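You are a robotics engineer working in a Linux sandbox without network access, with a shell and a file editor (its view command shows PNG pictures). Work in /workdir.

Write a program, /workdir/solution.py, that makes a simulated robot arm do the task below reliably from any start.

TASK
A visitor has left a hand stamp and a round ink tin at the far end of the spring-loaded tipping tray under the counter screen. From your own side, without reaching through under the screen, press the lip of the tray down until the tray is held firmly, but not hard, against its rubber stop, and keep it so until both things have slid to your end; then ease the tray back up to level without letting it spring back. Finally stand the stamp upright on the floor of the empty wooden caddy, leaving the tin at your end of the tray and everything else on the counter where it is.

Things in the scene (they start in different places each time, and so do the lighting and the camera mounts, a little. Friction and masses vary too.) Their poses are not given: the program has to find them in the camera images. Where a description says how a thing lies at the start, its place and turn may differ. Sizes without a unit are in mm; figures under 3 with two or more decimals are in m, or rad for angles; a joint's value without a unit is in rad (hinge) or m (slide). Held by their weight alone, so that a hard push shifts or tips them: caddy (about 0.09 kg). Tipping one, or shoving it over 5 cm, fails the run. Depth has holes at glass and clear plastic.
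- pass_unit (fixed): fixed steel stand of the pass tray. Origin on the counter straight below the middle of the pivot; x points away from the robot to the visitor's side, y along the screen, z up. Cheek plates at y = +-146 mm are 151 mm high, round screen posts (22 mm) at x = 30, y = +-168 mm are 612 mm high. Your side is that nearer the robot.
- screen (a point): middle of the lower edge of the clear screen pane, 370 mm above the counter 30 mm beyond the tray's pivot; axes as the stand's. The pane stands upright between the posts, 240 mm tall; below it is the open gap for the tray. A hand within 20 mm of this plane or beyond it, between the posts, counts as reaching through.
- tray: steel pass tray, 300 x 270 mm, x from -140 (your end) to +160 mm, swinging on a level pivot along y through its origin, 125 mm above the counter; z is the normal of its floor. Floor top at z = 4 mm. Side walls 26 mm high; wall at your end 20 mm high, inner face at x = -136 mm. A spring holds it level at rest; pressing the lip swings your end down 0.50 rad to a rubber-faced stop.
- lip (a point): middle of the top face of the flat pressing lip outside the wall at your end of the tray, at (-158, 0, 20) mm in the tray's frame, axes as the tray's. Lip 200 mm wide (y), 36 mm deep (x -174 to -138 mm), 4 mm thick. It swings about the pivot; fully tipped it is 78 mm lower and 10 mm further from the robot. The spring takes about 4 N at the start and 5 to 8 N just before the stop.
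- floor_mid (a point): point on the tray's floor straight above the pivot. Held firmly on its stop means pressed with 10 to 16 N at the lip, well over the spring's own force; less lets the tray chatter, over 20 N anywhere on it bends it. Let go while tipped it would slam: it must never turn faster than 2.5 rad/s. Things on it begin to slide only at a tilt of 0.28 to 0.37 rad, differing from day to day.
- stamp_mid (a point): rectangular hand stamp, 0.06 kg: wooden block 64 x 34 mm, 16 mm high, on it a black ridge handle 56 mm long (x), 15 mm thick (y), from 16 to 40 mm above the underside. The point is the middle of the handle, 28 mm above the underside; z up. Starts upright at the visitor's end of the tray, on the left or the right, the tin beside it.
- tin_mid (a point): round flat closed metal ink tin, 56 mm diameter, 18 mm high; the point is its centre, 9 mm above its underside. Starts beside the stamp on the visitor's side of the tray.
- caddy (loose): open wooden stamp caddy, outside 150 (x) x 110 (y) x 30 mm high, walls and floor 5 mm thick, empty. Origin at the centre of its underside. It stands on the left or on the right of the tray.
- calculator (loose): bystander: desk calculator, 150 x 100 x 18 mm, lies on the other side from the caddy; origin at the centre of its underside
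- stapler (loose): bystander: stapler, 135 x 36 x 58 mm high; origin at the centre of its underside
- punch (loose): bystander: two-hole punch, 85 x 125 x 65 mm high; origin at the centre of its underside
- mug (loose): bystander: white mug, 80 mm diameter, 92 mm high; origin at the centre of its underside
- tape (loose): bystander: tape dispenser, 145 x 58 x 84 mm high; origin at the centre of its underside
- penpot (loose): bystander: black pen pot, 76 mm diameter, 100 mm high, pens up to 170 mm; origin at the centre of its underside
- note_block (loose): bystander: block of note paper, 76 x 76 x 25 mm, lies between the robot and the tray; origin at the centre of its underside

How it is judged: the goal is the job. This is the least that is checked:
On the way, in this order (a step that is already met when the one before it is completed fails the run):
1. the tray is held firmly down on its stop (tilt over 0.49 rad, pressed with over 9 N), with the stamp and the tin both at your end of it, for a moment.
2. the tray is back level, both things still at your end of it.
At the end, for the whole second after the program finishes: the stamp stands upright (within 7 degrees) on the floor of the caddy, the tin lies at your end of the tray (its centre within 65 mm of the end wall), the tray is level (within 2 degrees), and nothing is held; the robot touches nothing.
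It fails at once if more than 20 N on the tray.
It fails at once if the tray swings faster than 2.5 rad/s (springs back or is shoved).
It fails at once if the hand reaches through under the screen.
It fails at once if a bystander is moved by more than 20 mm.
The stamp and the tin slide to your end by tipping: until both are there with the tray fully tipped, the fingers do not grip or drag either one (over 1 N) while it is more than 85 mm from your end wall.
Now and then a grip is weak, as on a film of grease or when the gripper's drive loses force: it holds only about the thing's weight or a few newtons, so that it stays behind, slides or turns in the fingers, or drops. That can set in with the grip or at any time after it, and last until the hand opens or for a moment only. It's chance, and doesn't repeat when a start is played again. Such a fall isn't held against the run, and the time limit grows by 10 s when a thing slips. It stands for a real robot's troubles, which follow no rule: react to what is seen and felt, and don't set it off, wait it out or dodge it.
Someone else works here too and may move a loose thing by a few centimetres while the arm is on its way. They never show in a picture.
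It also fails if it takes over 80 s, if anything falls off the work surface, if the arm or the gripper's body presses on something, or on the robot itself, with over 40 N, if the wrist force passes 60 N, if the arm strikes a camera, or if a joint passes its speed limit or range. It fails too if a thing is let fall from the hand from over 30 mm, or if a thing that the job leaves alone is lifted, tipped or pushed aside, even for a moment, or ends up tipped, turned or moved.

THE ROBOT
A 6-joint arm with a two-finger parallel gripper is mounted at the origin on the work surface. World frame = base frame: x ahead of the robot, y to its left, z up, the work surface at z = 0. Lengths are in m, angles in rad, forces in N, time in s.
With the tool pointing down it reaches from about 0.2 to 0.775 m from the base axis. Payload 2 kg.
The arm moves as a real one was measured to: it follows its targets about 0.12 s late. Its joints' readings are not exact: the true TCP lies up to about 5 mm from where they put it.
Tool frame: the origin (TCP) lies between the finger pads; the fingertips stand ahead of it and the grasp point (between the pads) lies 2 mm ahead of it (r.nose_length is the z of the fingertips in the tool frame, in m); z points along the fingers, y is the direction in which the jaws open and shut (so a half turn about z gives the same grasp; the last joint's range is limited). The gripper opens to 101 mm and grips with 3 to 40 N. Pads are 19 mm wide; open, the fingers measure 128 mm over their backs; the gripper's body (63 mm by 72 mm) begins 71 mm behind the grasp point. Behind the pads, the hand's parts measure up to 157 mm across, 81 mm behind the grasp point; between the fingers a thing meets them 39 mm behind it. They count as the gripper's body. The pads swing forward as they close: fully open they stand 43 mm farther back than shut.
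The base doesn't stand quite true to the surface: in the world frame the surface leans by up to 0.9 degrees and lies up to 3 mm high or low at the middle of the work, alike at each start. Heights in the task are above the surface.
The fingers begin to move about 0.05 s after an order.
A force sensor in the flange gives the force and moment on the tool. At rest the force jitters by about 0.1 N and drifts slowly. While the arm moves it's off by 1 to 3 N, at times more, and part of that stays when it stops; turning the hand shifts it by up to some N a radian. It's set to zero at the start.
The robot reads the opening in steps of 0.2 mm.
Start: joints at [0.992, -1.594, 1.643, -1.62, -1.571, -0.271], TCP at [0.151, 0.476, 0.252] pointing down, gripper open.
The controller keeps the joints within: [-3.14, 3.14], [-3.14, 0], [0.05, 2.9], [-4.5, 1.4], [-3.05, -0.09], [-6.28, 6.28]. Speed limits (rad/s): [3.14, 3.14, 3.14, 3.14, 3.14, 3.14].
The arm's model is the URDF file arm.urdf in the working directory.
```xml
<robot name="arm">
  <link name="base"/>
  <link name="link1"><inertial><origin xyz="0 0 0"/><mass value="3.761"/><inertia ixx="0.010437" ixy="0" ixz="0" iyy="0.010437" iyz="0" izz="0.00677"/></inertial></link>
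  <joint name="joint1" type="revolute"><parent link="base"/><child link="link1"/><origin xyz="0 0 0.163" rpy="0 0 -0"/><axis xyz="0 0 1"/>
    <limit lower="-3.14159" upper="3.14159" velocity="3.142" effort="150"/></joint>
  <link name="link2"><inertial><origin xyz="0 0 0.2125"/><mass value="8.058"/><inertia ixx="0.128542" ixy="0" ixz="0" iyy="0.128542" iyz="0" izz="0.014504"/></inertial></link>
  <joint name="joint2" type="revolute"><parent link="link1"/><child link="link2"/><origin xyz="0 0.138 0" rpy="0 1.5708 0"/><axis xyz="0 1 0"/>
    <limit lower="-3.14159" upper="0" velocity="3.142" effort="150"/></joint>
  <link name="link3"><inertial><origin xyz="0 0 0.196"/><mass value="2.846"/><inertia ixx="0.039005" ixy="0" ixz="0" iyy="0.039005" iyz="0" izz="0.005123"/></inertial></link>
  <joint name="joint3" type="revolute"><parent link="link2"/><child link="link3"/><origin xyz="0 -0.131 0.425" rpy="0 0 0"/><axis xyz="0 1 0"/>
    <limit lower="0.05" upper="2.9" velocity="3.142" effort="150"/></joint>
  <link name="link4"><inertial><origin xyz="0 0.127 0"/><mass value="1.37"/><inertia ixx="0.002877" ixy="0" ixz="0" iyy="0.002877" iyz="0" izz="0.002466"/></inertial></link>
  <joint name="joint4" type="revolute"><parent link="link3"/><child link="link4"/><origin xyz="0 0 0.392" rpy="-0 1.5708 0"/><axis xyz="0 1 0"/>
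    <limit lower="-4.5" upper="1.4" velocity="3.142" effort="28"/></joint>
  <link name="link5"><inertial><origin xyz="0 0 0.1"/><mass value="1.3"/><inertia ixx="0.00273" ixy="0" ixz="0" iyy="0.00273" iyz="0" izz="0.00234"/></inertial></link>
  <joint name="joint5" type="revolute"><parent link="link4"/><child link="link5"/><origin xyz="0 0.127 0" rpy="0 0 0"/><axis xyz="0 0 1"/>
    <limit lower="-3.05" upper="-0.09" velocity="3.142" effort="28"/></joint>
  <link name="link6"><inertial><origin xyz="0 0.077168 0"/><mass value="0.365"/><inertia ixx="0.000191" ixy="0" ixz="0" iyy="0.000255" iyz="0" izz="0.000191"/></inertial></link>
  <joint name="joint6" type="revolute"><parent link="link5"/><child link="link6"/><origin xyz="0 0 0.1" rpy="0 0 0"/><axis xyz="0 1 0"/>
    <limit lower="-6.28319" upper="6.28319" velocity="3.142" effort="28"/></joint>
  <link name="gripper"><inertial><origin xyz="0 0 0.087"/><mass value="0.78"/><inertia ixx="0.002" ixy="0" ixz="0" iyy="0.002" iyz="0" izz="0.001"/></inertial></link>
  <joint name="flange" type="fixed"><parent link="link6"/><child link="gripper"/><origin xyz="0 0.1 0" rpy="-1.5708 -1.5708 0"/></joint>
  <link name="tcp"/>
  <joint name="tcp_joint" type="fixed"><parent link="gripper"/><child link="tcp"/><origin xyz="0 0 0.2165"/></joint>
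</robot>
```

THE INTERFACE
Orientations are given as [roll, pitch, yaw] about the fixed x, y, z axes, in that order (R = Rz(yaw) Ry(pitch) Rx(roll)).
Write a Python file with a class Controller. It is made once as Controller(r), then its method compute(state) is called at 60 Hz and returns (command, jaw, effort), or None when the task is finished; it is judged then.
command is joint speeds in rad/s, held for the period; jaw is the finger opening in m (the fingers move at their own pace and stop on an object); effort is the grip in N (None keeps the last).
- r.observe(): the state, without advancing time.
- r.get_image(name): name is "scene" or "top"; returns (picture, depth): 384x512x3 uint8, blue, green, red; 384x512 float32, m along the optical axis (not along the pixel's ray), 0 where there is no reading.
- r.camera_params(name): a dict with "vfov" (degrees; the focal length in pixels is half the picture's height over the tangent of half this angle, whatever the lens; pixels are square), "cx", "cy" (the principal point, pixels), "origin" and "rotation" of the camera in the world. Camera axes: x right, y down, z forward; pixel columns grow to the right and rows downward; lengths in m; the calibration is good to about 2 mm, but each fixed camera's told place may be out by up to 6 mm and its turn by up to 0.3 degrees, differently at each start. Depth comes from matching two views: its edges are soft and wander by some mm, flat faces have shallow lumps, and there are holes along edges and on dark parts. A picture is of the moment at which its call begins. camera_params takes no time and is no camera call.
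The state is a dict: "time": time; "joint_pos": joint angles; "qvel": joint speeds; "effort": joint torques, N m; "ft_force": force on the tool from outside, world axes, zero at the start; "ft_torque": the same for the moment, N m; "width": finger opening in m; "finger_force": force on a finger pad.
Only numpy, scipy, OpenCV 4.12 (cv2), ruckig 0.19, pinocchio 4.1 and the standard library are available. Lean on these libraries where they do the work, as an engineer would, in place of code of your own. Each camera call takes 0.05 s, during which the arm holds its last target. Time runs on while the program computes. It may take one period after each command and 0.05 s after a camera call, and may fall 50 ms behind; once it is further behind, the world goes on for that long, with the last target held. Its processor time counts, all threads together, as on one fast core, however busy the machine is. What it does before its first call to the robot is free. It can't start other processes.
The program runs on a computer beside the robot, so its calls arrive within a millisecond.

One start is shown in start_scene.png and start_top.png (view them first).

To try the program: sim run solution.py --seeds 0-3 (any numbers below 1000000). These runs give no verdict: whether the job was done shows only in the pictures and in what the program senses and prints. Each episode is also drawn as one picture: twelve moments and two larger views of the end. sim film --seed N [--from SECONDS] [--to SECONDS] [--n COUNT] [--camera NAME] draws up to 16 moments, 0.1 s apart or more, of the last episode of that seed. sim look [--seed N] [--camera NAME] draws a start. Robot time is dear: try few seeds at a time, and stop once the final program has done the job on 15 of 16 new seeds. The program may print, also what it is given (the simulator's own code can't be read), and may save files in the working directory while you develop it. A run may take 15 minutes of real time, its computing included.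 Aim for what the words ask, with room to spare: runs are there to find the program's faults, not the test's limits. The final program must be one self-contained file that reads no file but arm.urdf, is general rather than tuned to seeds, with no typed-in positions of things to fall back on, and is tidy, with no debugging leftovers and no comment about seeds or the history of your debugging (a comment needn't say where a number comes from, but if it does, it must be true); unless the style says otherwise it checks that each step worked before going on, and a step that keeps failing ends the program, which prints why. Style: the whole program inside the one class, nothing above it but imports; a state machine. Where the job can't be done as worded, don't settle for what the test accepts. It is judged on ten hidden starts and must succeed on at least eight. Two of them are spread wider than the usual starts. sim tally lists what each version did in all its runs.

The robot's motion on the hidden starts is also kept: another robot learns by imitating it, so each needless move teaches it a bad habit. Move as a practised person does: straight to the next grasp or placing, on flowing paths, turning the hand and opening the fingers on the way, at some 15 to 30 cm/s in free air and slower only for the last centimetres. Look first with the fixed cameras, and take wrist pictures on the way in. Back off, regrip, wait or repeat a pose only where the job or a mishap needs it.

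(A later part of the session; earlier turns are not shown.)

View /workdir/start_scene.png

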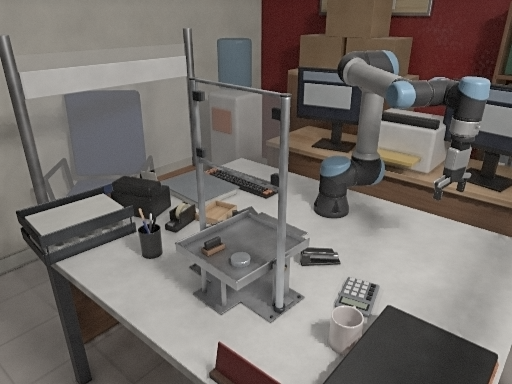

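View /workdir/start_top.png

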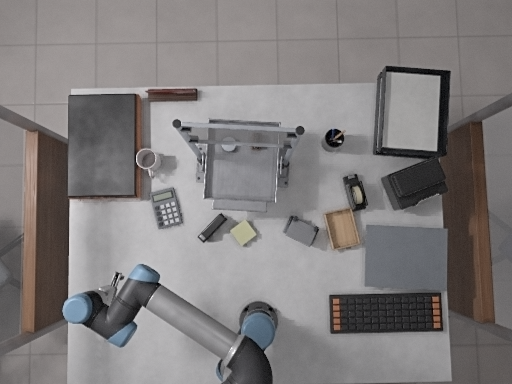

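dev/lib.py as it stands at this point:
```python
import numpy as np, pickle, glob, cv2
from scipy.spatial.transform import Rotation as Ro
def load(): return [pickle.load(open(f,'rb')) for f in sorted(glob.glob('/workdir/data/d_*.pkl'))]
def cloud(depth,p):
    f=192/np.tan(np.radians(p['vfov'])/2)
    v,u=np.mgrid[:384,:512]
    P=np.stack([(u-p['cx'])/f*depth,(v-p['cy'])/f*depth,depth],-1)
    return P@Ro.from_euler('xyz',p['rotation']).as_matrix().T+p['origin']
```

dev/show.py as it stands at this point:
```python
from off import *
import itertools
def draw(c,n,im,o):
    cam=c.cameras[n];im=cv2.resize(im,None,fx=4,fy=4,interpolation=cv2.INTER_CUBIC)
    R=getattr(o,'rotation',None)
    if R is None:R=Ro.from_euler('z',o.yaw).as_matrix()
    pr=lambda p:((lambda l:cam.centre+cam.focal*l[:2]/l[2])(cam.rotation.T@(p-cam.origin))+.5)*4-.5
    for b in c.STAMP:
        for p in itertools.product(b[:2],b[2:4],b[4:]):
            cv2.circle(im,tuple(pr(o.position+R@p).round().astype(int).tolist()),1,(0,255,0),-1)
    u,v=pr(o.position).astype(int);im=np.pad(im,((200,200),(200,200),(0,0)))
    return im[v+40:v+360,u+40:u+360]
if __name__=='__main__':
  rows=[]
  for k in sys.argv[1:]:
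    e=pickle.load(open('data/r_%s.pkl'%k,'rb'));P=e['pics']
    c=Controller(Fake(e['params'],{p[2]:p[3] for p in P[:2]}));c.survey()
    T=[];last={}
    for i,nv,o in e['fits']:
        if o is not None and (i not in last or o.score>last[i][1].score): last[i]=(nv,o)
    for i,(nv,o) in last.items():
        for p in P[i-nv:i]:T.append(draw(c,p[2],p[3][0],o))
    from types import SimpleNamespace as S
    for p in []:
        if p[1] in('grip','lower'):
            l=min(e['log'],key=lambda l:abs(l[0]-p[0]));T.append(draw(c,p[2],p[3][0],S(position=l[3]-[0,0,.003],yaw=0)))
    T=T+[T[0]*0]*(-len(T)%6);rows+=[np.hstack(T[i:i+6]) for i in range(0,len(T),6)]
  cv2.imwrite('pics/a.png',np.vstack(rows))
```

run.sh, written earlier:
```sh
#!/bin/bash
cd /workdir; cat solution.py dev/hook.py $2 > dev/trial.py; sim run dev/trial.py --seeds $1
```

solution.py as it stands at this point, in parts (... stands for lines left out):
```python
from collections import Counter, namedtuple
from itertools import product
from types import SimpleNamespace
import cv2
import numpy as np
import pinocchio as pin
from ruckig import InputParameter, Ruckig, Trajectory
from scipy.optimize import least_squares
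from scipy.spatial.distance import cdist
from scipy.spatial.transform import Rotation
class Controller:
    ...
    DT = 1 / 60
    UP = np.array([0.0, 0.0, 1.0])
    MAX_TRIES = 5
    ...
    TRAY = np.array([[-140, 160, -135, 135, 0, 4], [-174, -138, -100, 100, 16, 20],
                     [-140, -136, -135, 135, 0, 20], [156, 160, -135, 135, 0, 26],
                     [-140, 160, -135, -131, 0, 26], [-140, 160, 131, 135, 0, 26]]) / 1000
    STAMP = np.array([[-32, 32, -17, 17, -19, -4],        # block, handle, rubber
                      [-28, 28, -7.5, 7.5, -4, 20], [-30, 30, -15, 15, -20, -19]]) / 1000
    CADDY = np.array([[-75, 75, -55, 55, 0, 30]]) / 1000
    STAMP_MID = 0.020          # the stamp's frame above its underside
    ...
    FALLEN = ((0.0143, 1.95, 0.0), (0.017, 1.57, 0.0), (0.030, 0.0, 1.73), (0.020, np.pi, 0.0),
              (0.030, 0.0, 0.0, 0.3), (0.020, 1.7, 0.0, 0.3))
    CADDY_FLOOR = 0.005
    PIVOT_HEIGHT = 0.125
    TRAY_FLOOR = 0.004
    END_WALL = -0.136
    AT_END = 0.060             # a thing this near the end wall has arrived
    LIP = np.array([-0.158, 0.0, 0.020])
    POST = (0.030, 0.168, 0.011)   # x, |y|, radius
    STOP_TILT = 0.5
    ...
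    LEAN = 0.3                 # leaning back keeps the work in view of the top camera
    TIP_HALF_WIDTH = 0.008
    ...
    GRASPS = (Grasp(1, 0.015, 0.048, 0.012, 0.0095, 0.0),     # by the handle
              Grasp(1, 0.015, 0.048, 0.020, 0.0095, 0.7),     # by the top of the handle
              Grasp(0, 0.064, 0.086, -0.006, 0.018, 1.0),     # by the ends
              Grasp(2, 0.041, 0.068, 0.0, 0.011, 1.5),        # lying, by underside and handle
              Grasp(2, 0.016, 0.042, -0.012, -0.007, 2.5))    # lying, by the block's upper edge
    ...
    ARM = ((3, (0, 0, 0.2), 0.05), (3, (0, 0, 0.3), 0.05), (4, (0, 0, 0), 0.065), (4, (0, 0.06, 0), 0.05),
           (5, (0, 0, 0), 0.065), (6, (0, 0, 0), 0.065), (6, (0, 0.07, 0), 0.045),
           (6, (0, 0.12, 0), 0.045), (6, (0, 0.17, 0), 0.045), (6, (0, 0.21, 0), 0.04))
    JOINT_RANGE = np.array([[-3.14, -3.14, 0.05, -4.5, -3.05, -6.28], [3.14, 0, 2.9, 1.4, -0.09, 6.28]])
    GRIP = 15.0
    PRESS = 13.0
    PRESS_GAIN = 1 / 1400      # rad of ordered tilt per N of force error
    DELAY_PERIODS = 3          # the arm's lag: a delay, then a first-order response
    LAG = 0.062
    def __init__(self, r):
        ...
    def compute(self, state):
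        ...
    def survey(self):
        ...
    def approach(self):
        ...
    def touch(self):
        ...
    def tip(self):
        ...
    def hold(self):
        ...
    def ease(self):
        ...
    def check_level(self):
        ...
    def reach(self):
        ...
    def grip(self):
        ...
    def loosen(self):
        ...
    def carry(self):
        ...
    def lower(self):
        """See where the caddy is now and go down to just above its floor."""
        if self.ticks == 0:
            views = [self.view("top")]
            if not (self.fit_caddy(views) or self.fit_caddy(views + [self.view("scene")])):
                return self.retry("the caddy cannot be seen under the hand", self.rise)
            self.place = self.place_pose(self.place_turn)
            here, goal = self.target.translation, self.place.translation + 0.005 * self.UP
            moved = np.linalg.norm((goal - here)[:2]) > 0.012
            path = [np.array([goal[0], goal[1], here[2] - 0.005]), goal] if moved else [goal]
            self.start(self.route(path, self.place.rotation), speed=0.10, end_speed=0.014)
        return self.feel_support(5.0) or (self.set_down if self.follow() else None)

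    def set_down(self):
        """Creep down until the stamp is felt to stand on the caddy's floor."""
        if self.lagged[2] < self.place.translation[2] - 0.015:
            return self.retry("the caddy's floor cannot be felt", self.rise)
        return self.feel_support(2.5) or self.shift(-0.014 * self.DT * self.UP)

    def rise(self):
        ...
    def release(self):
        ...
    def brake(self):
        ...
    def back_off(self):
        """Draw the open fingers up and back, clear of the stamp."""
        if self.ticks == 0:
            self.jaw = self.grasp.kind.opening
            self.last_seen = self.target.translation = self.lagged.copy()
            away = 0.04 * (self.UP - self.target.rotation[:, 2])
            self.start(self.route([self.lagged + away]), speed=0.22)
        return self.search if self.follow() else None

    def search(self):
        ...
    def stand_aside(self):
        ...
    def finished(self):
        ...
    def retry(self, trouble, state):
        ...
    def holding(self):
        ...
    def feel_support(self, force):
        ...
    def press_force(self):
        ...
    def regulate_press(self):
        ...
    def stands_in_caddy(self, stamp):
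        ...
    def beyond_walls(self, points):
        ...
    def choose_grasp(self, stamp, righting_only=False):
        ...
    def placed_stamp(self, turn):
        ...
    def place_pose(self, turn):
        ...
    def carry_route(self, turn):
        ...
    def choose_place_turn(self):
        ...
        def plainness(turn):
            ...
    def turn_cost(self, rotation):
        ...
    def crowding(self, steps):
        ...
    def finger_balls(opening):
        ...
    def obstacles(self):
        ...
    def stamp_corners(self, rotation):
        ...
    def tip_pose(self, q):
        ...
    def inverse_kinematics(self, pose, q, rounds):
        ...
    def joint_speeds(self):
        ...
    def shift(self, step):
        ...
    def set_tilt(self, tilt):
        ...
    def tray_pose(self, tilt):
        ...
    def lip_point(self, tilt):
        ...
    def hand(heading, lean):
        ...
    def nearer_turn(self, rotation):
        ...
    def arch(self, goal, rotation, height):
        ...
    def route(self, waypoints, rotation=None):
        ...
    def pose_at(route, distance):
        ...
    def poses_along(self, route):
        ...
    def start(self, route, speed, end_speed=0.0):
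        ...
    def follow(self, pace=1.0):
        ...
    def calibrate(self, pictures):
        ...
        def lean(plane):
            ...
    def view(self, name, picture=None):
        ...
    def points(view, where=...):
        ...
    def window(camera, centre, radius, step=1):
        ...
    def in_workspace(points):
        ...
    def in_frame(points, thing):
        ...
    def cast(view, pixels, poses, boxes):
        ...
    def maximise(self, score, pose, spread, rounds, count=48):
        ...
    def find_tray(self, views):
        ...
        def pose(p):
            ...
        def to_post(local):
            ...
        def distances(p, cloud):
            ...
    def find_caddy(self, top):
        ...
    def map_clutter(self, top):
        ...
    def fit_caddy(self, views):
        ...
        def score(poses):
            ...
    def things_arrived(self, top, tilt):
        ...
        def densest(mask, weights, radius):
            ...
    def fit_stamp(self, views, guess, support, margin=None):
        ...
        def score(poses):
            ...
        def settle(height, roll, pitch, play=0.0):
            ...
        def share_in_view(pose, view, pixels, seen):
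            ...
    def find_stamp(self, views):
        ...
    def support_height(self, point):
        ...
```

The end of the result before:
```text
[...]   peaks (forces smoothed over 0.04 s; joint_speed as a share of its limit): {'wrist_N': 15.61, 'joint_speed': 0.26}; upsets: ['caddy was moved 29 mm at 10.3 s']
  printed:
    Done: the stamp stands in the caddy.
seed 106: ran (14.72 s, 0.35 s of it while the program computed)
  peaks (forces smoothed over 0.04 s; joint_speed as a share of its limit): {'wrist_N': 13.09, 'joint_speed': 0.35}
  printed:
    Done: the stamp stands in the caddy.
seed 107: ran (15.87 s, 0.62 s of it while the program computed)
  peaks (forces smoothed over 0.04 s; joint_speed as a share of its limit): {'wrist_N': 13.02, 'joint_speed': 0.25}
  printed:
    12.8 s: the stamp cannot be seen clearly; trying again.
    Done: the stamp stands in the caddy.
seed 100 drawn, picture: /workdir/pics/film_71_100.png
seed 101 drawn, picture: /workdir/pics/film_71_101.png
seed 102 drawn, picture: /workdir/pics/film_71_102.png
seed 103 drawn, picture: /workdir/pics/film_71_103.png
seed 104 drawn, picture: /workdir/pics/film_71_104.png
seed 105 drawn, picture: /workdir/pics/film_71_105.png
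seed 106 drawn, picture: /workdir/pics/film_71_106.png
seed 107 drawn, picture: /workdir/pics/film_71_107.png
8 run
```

```bash
cd /workdir; mv data/r_* data/old/; dev/run.sh 103 | tail -22; dev/run.sh 107 | tail -22; cd dev; python - <<'E'
from lib import *
np.set_printoptions(precision=1,suppress=True,linewidth=200)
for f in glob.glob('../data/r_*'):
  L=pickle.load(open(f,'rb'))['log'];i=[l[1] for l in L].index('release');print(f)
  for l in L[i-14:i+16:2]:print('%.2f'%l[0],l[1],l[2]*1e3,l[3]*1e3,l[4],'%.1f %.1f'%(l[5]*1e3,l[6]))
E
python show.py $(ls ../data | grep '^r_' | sed 's/r_//;s/.pkl//')
```

View /workdir/pics/a.png

```text
    0.00 approach 
    2.87 touch 
    3.23 tip dz 5.8
    5.53 hold 
    6.20 ease tilt 0.508 peak 13.1 hold 12.7..13.1 wrist 13.1
       stamp (array([0.511, 0.009, 0.149]), array([ 0.  ,  0.  , -0.01]), True, 268, 0.99) sup 0.129
    7.38 reach 1 True 0.0 [ 0.3  -0.   -0.96]
       caddy True [ 363. -293.] 3.03
    8.42 grip 
    8.80 carry w 14.3 ff 15.5[ 0.29 -0.03 -0.96]
       caddy True [ 365. -310.] 3.02
    10.88 lower 
    11.67 set_down 
    12.13 release dz -0.3
    12.30 back_off 
       caddy True [ 365. -310.] 3.02
       stamp (array([ 0.37 , -0.305,  0.025]), array([ 0.  ,  0.  , -0.08]), True, 217, 0.64) sup 0.005
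    Done: the stamp stands in the caddy.
    13.08 finished 
    key 621_-27
seed 103 drawn, picture: /workdir/pics/film_72_103.png
1 run
    7.35 reach 1 True 0.0 [ 0.28 -0.08 -0.96]
       caddy True [ 589. -324.] 3.14
    8.42 grip 
    8.80 carry w 14.3 ff 15.3[ 0.3  -0.   -0.96]
       caddy True [ 589. -324.] 3.14
    10.65 lower 
    11.35 set_down 
    11.85 release dz -0.8
    12.02 back_off 
       caddy True [ 589. -324.] 3.14
       stamp (array([ 0.588, -0.325,  0.025]), array([ 0.  , -0.  ,  3.01]), True, 146, 0.33) sup 0.005
       stamp (array([ 0.589, -0.326,  0.025]), array([ 0.  , -0.  ,  0.03]), True, 163, 0.35) sup 0.005
    12.8 s: the stamp cannot be seen clearly; trying again.
    12.80 stand_aside 
       caddy True [ 589. -324.] 3.14
       stamp (array([ 0.588, -0.326,  0.025]), array([ 0.  ,  0.  , -0.03]), True, 329, 1.0) sup 0.005
       stamp (array([ 0.588, -0.326,  0.025]), array([ 0.  , -0.  ,  3.04]), True, 336, 1.0) sup 0.005
    Done: the stamp stands in the caddy.
    14.29 finished 
    key 632_-15
seed 107 drawn, picture: /workdir/pics/film_73_107.png
1 run
../data/r_632_-15.pkl
11.62 set_down [ 591.9 -323.8   35.9] [ 591.9 -323.7   37.7] [-2.2 -0.3 -0.3] 14.3 15.3
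11.65 set_down [ 591.9 -323.8   35.5] [ 591.9 -323.7   37.2] [-2.3  0.3 -0.9] 14.3 15.3
11.68 set_down [ 591.9 -323.8   35. ] [ 591.9 -323.7   36.7] [-2.5  0.3 -0.8] 14.3 15.3
11.72 set_down [ 591.9 -323.8   34.5] [ 591.9 -323.7   36.2] [-2.6 -0.1 -1. ] 14.3 15.3
11.75 set_down [ 591.9 -323.8   34.1] [ 591.9 -323.7   35.8] [-2.3 -0.  -0.9] 14.3 15.3
11.78 set_down [ 591.9 -323.8   33.6] [ 591.9 -323.7   35.3] [-2.4  0.1 -0.5] 14.3 15.3
11.82 set_down [ 591.9 -323.8   33.1] [ 591.9 -323.7   34.8] [-2.4 -0.1 -0.9] 14.3 15.3
11.85 release [ 591.9 -323.8   34.7] [ 591.9 -323.7   34.4] [-8.   3.4 10.4] 14.3 17.1
11.88 release [ 591.9 -323.8   34.7] [ 592.  -323.8   34.3] [-12.    5.2  15.1] 14.3 17.6
11.92 release [ 591.9 -323.8   34.7] [ 592.  -323.8   34.4] [-2.3  0.3 -0.5] 15.6 0.0
11.95 release [ 591.9 -323.8   34.7] [ 591.9 -323.8   34.3] [-2.5  0.3 -0.5] 19.3 0.0
11.98 release [ 591.9 -323.8   34.7] [ 591.9 -323.8   34.4] [-3.1  0.2 -0.1] 23.6 0.0
12.02 back_off [ 591.9 -323.8   34.5] [ 591.9 -323.8   34.5] [-2.5  0.2  0.3] 27.9 0.0
12.05 back_off [ 591.9 -323.8   34.6] [ 591.9 -323.8   34.6] [-3.1  0.2  0.2] 32.0 0.0
12.08 back_off [ 591.8 -323.8   35.1] [ 591.9 -323.8   34.6] [-2.9 -0.2 -0.2] 36.3 0.0
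../data/r_621_-27.pkl
11.90 set_down [ 367.9 -309.9   35.2] [ 367.9 -309.8   37. ] [-2.3 -2.1 -0.5] 14.3 15.4
11.93 set_down [ 367.9 -309.9   34.8] [ 367.9 -309.8   36.5] [-2.5 -1.5 -0.7] 14.3 15.4
11.97 set_down [ 367.9 -309.9   34.3] [ 367.9 -309.9   36. ] [-2.4 -1.8 -0.7] 14.3 15.4
12.00 set_down [ 367.9 -309.9   33.8] [ 367.9 -309.9   35.6] [-1.9 -2.3 -0.8] 14.3 15.4
12.03 set_down [ 367.9 -309.9   33.4] [ 367.9 -309.9   35.1] [-2.3 -2.  -1. ] 14.3 15.4
12.07 set_down [ 367.9 -309.9   32.9] [ 367.9 -309.9   34.6] [-2.2 -2.5 -0.7] 14.3 15.4
12.10 set_down [ 367.9 -309.9   32.4] [ 367.9 -309.9   34.2] [-2.  -1.8 -0.9] 14.3 15.4
12.13 release [ 367.9 -309.9   34. ] [ 367.9 -309.9   33.7] [-5.6  2.8 11.1] 14.3 17.2
12.17 release [ 367.9 -309.9   34. ] [ 368.  -310.    33.6] [-14.5   9.8  26.5] 14.3 19.4
12.20 release [ 367.9 -309.9   34. ] [ 368.  -310.    33.6] [-1.9 -0.9 -0.2] 15.6 0.0
12.23 release [ 367.9 -309.9   34. ] [ 367.9 -309.9   33.6] [-2.1 -1.9  0. ] 19.3 0.0
12.27 release [ 367.9 -309.9   34. ] [ 367.9 -309.9   33.7] [-2.2 -2.   0.3] 23.6 0.0
12.30 back_off [ 367.9 -309.9   33.8] [ 367.9 -309.9   33.8] [-2.4 -1.6  0.1] 27.7 0.0
12.33 back_off [ 367.9 -309.9   33.9] [ 367.9 -309.9   33.9] [-2.5 -1.8  0.3] 32.0 0.0
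12.37 back_off [ 367.8 -309.9   34.4] [ 367.9 -309.9   33.9] [-2.6 -1.7  0.5] 36.3 0.0
```

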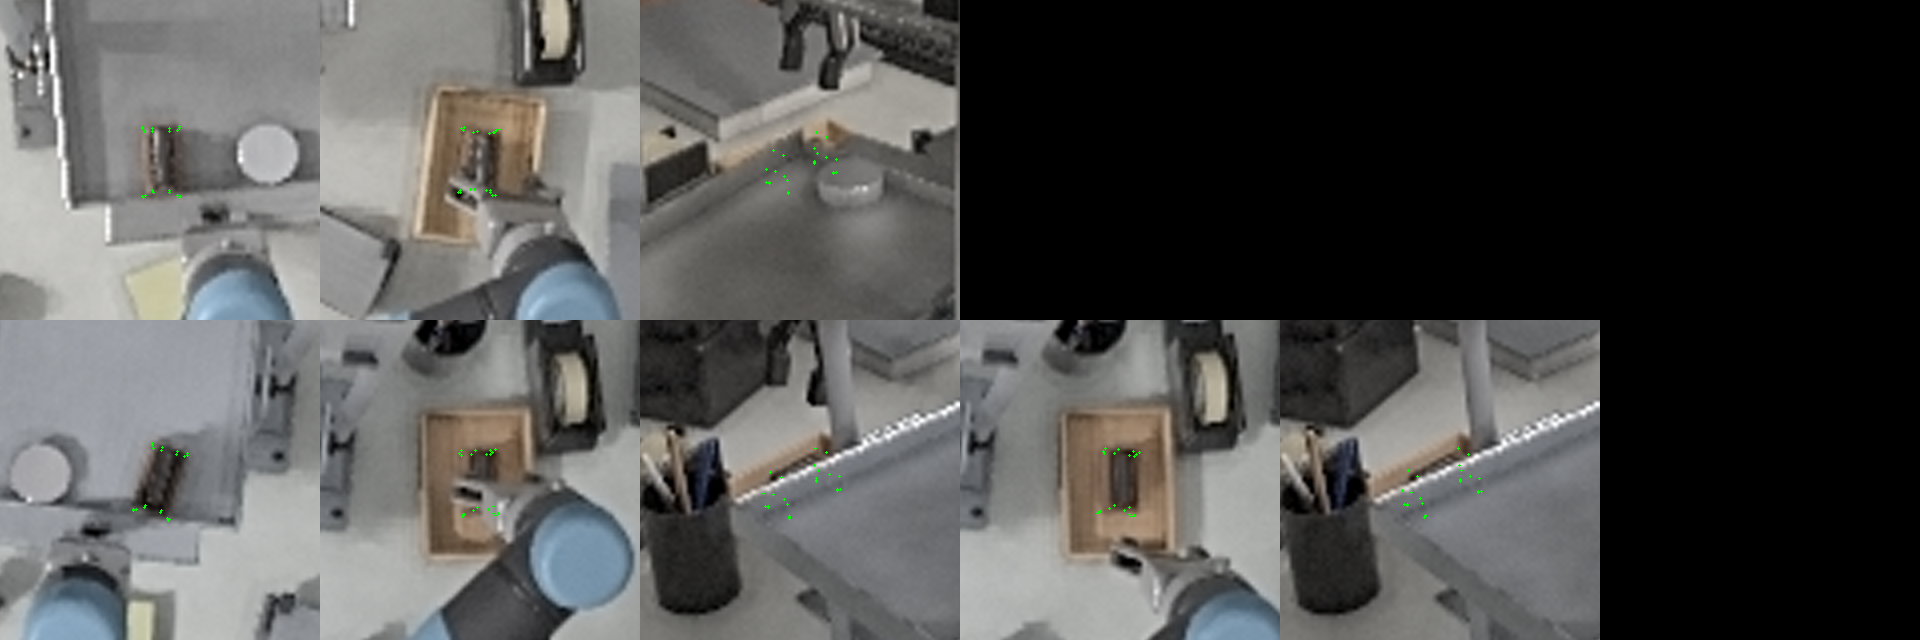

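```bash
cd /workdir; python - <<'E'
s=open('/workdir/solution.py').read()
def rep(a,b):
    global s
    assert s.count(a)==1,(s.count(a),a); s=s.replace(a,b)
rep('''            away = 0.04 * (self.UP - self.target.rotation[:, 2])
            self.start(self.route([self.lagged + away]), speed=0.22)''','''            away = np.array([[0.0, 0.0, 0.065], [-0.055, 0.0, 0.09]])
            self.start(self.route(self.lagged + away), speed=0.25)''')
rep("Draw the open fingers up and back, clear of the stamp.","Draw the open fingers up and back, clear of the stamp and of the view of it.")
rep("self.place.translation + 0.005 * self.UP","self.place.translation + 0.004 * self.UP")
rep("end_speed=0.014","end_speed=0.010")
rep("-0.014 * self.DT","-0.010 * self.DT")
open('/workdir/solution.py','w').write(s)
E
cat > dev/ends.py <<'E'
import cv2,glob,os,sys,numpy as np
T=[]
for s in range(int(sys.argv[1]),int(sys.argv[2])+1):
    f=max(glob.glob('/workdir/pics/film_*_%d.png'%s),key=os.path.getmtime);im=cv2.imread(f)[675:]
    t=cv2.resize(np.hstack([im[125:305,130:470],im[175:355,760:1060]]),None,fx=1.55,fy=1.55,interpolation=cv2.INTER_CUBIC);cv2.putText(t,str(s),(5,22),0,.7,(0,255,255),2);T.append(t)
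cv2.imwrite('/workdir/pics/a.png',np.vstack([np.hstack(T[i:i+2]) for i in range(0,len(T),2)]))
E
sim run solution.py --seeds 200-207 | grep -v -E "drawn|printed"; python dev/ends.py 200 207
```

View /workdir/pics/a.png

```text
seed 200: ran (14.75 s, 0.32 s of it while the program computed)
  peaks (forces smoothed over 0.04 s; joint_speed as a share of its limit): {'wrist_N': 13.05, 'joint_speed': 0.31}
    Done: the stamp stands in the caddy.
seed 201: ran (15.16 s, 0.38 s of it while the program computed)
  peaks (forces smoothed over 0.04 s; joint_speed as a share of its limit): {'wrist_N': 13.25, 'joint_speed': 0.31}
    Done: the stamp stands in the caddy.
seed 202: ran (15.04 s, 0.33 s of it while the program computed)
  peaks (forces smoothed over 0.04 s; joint_speed as a share of its limit): {'wrist_N': 13.05, 'joint_speed': 0.24}
    Done: the stamp stands in the caddy.
seed 203: ran (14.8 s, 0.5 s of it while the program computed)
  peaks (forces smoothed over 0.04 s; joint_speed as a share of its limit): {'wrist_N': 13.09, 'joint_speed': 0.23}; upsets: ['caddy was moved 23 mm at 10.2 s']
    Done: the stamp stands in the caddy.
seed 204: ran (15.37 s, 0.33 s of it while the program computed)
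  peaks (forces smoothed over 0.04 s; joint_speed as a share of its limit): {'wrist_N': 15.15, 'joint_speed': 0.26}
    Done: the stamp stands in the caddy.
seed 205: ran (16.55 s, 0.33 s of it while the program computed)
  peaks (forces smoothed over 0.04 s; joint_speed as a share of its limit): {'wrist_N': 13.27, 'joint_speed': 0.35}; upsets: ['caddy was moved 21 mm at 11.8 s']
    Done: the stamp stands in the caddy.
seed 206: ran (14.42 s, 0.38 s of it while the program computed)
  peaks (forces smoothed over 0.04 s; joint_speed as a share of its limit): {'wrist_N': 13.16, 'joint_speed': 0.24}; upsets: ['caddy was moved 22 mm at 9.9 s']
    Done: the stamp stands in the caddy.
seed 207: ran (15.35 s, 0.37 s of it while the program computed)
  peaks (forces smoothed over 0.04 s; joint_speed as a share of its limit): {'wrist_N': 16.83, 'joint_speed': 0.34}; upsets: ['caddy was moved 16 mm at 10.1 s']
    Done: the stamp stands in the caddy.
8 run
```

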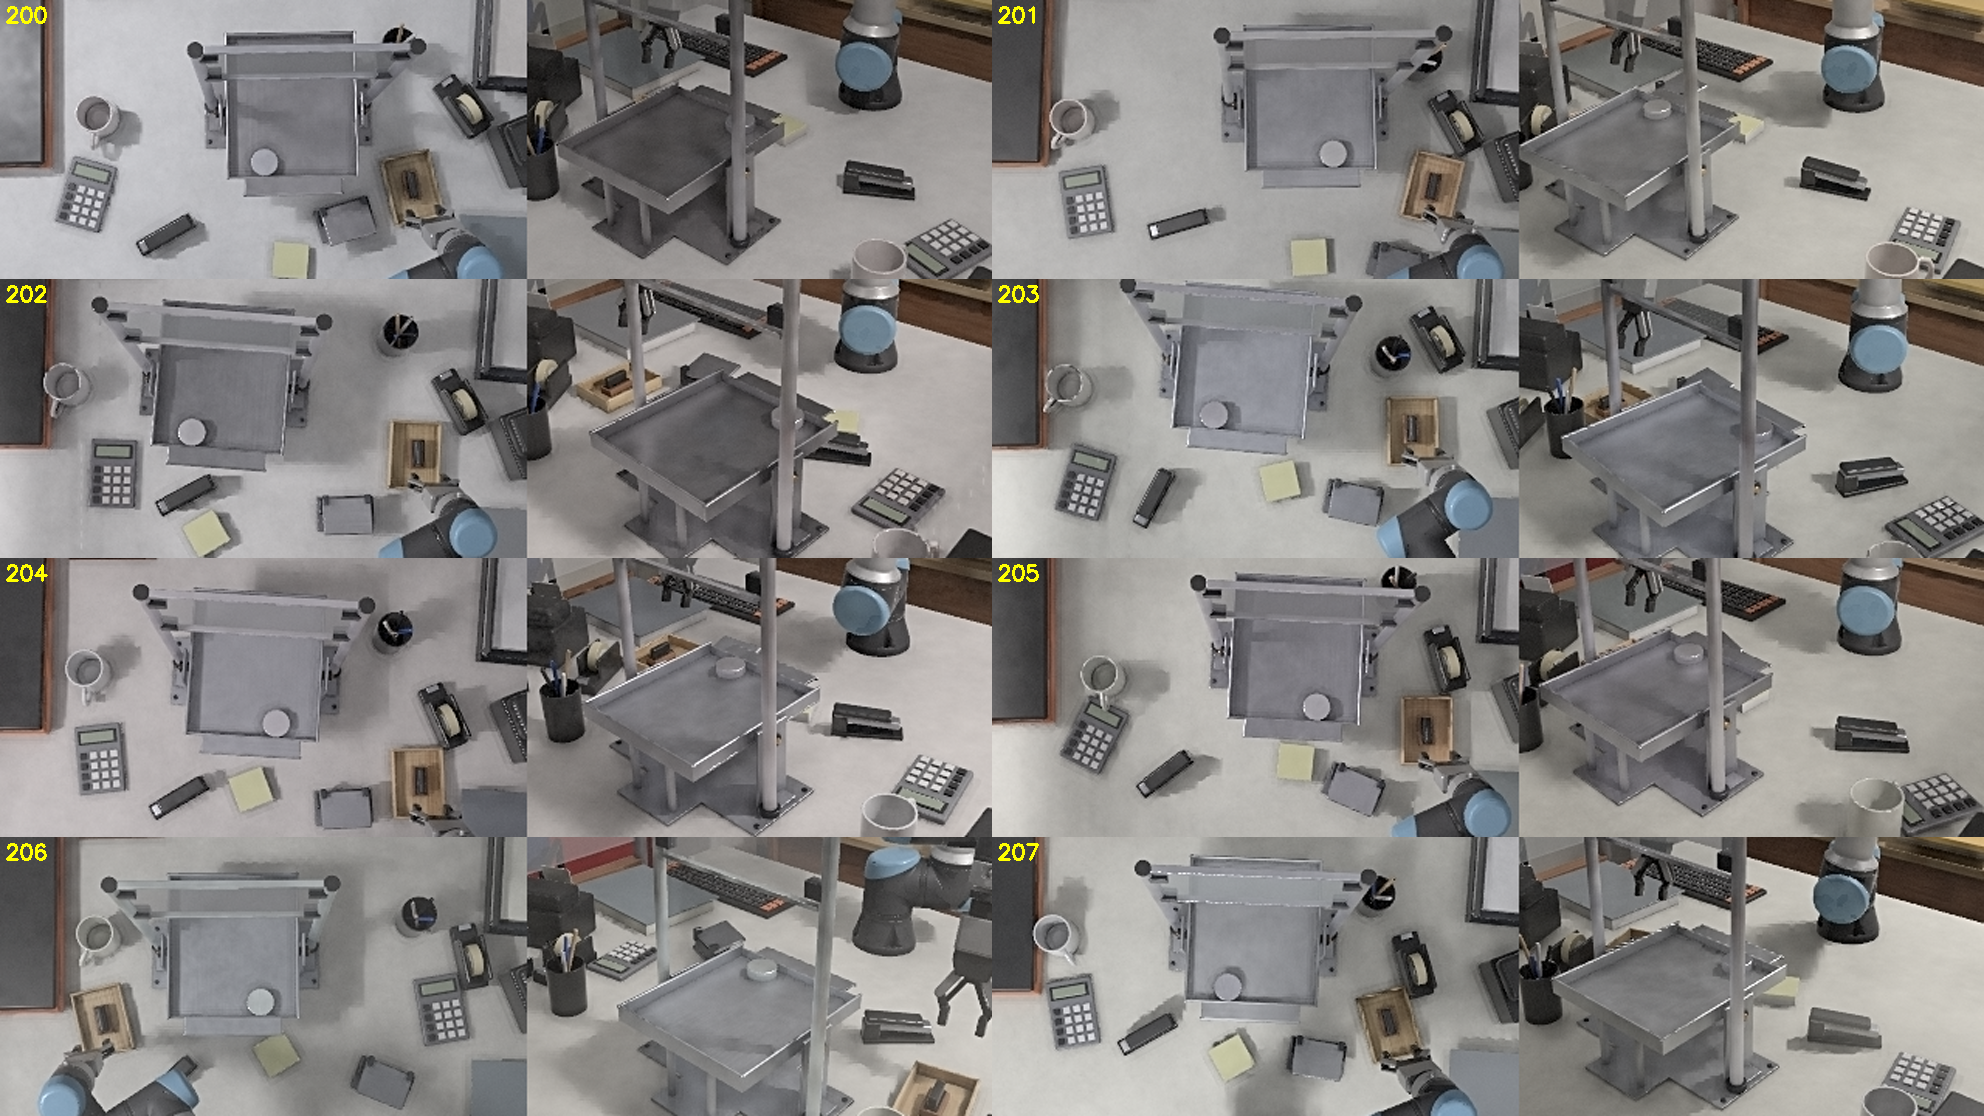

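```bash
cd /workdir; sim run solution.py --seeds 208-215 | grep -v -E "drawn|printed"; python dev/ends.py 208 215; sim tally | tail -12; grep -n -i -E "seed|debug|todo" solution.py; awk 'length>110' solution.py | wc -l
```

View /workdir/pics/a.png

```text
seed 208: ran (14.28 s, 0.4 s of it while the program computed)
  peaks (forces smoothed over 0.04 s; joint_speed as a share of its limit): {'wrist_N': 13.28, 'joint_speed': 0.28}
    Done: the stamp stands in the caddy.
seed 209: ran (14.97 s, 0.35 s of it while the program computed)
  peaks (forces smoothed over 0.04 s; joint_speed as a share of its limit): {'wrist_N': 13.22, 'joint_speed': 0.3}
    Done: the stamp stands in the caddy.
seed 210: ran (16.77 s, 0.46 s of it while the program computed)
  peaks (forces smoothed over 0.04 s; joint_speed as a share of its limit): {'wrist_N': 13.3, 'joint_speed': 0.31}; upsets: ['caddy was moved 23 mm at 12.1 s']
    Done: the stamp stands in the caddy.
seed 211: ran (14.84 s, 0.44 s of it while the program computed)
  peaks (forces smoothed over 0.04 s; joint_speed as a share of its limit): {'wrist_N': 13.3, 'joint_speed': 0.24}; upsets: ['caddy was moved 22 mm at 10.2 s']
    Done: the stamp stands in the caddy.
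seed 212: ran (14.86 s, 0.38 s of it while the program computed)
  peaks (forces smoothed over 0.04 s; joint_speed as a share of its limit): {'wrist_N': 13.28, 'joint_speed': 0.25}
    Done: the stamp stands in the caddy.
seed 213: ran (15.03 s, 0.35 s of it while the program computed)
  peaks (forces smoothed over 0.04 s; joint_speed as a share of its limit): {'wrist_N': 18.82, 'joint_speed': 0.29}
    Done: the stamp stands in the caddy.
seed 214: ran (17.07 s, 0.34 s of it while the program computed)
  peaks (forces smoothed over 0.04 s; joint_speed as a share of its limit): {'wrist_N': 13.16, 'joint_speed': 0.33}; upsets: ['caddy was moved 24 mm at 12.2 s']
    Done: the stamp stands in the caddy.
seed 215: ran (14.62 s, 0.33 s of it while the program computed)
  peaks (forces smoothed over 0.04 s; joint_speed as a share of its limit): {'wrist_N': 14.89, 'joint_speed': 0.31}; upsets: ['caddy was moved 25 mm at 4.1 s']
    Done: the stamp stands in the caddy.
8 run
version 4, dev/trial.py: 12 runs, on seeds 4-15; peak wrist force 19 N, highest fall 4 mm, largest shift of a thing to be left alone 0 mm
version 5, dev/trial.py: 4 runs, on seeds 16-19; peak wrist force 13 N, highest fall 128 mm, largest shift of a thing to be left alone 0 mm
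version 6, dev/trial.py: 6 runs, on seeds 17-22; peak wrist force 31 N, highest fall 131 mm, largest shift of a thing to be left alone 0 mm
version 7, dev/trial.py: 4 runs, on seeds 22-25; peak wrist force 14 N, highest fall 129 mm, largest shift of a thing to be left alone 0 mm
version 8, dev/trial.py: 2 runs, on seeds 26-27; peak wrist force 13 N, highest fall 106 mm, largest shift of a thing to be left alone 0 mm
version 9, dev/trial.py: 2 runs, on seeds 22-23; peak wrist force 13 N, highest fall 130 mm, largest shift of a thing to be left alone 0 mm
version 10, dev/trial.py: 3 runs, on seeds 28-30; peak wrist force 37 N, highest fall 119 mm, largest shift of a thing to be left alone 0 mm
version 11, dev/trial.py: 6 runs, on seeds 23,29,31-34; peak wrist force 13 N, highest fall 154 mm, largest shift of a thing to be left alone 0 mm
version 12, dev/trial.py: 2 runs, on seeds 35-36; peak wrist force 13 N, highest fall 3 mm, largest shift of a thing to be left alone 0 mm
version 13, solution.py: 8 runs, on seeds 100-107; peak wrist force 23 N, highest fall 3 mm, largest shift of a thing to be left alone 0 mm
version 14, dev/trial.py: 2 runs, on seeds 103,107; peak wrist force 23 N, highest fall 2 mm, largest shift of a thing to be left alone 0 mm
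version 15, solution.py as it stands: 16 runs, on seeds 200-215; peak wrist force 19 N, highest fall 4 mm, largest shift of a thing to be left alone 0 mm
0
```

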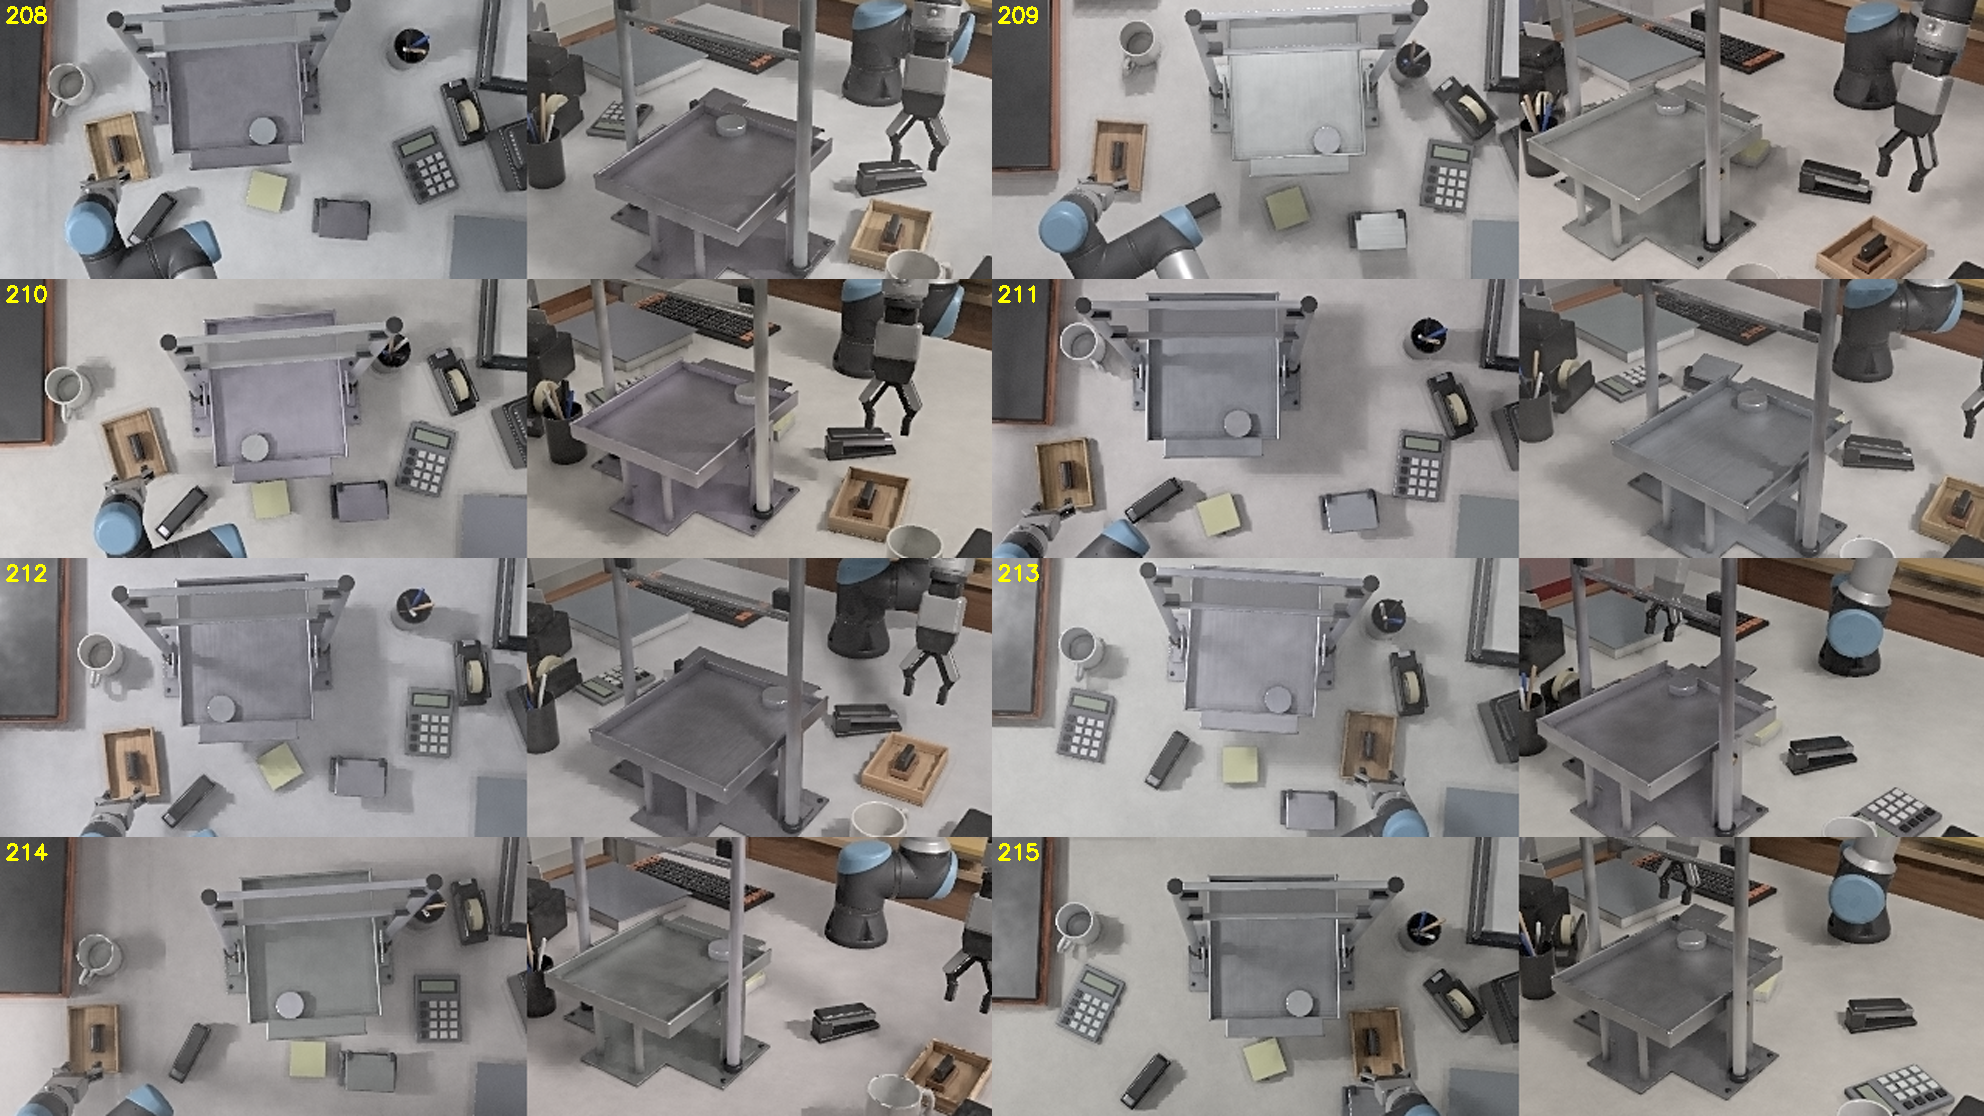

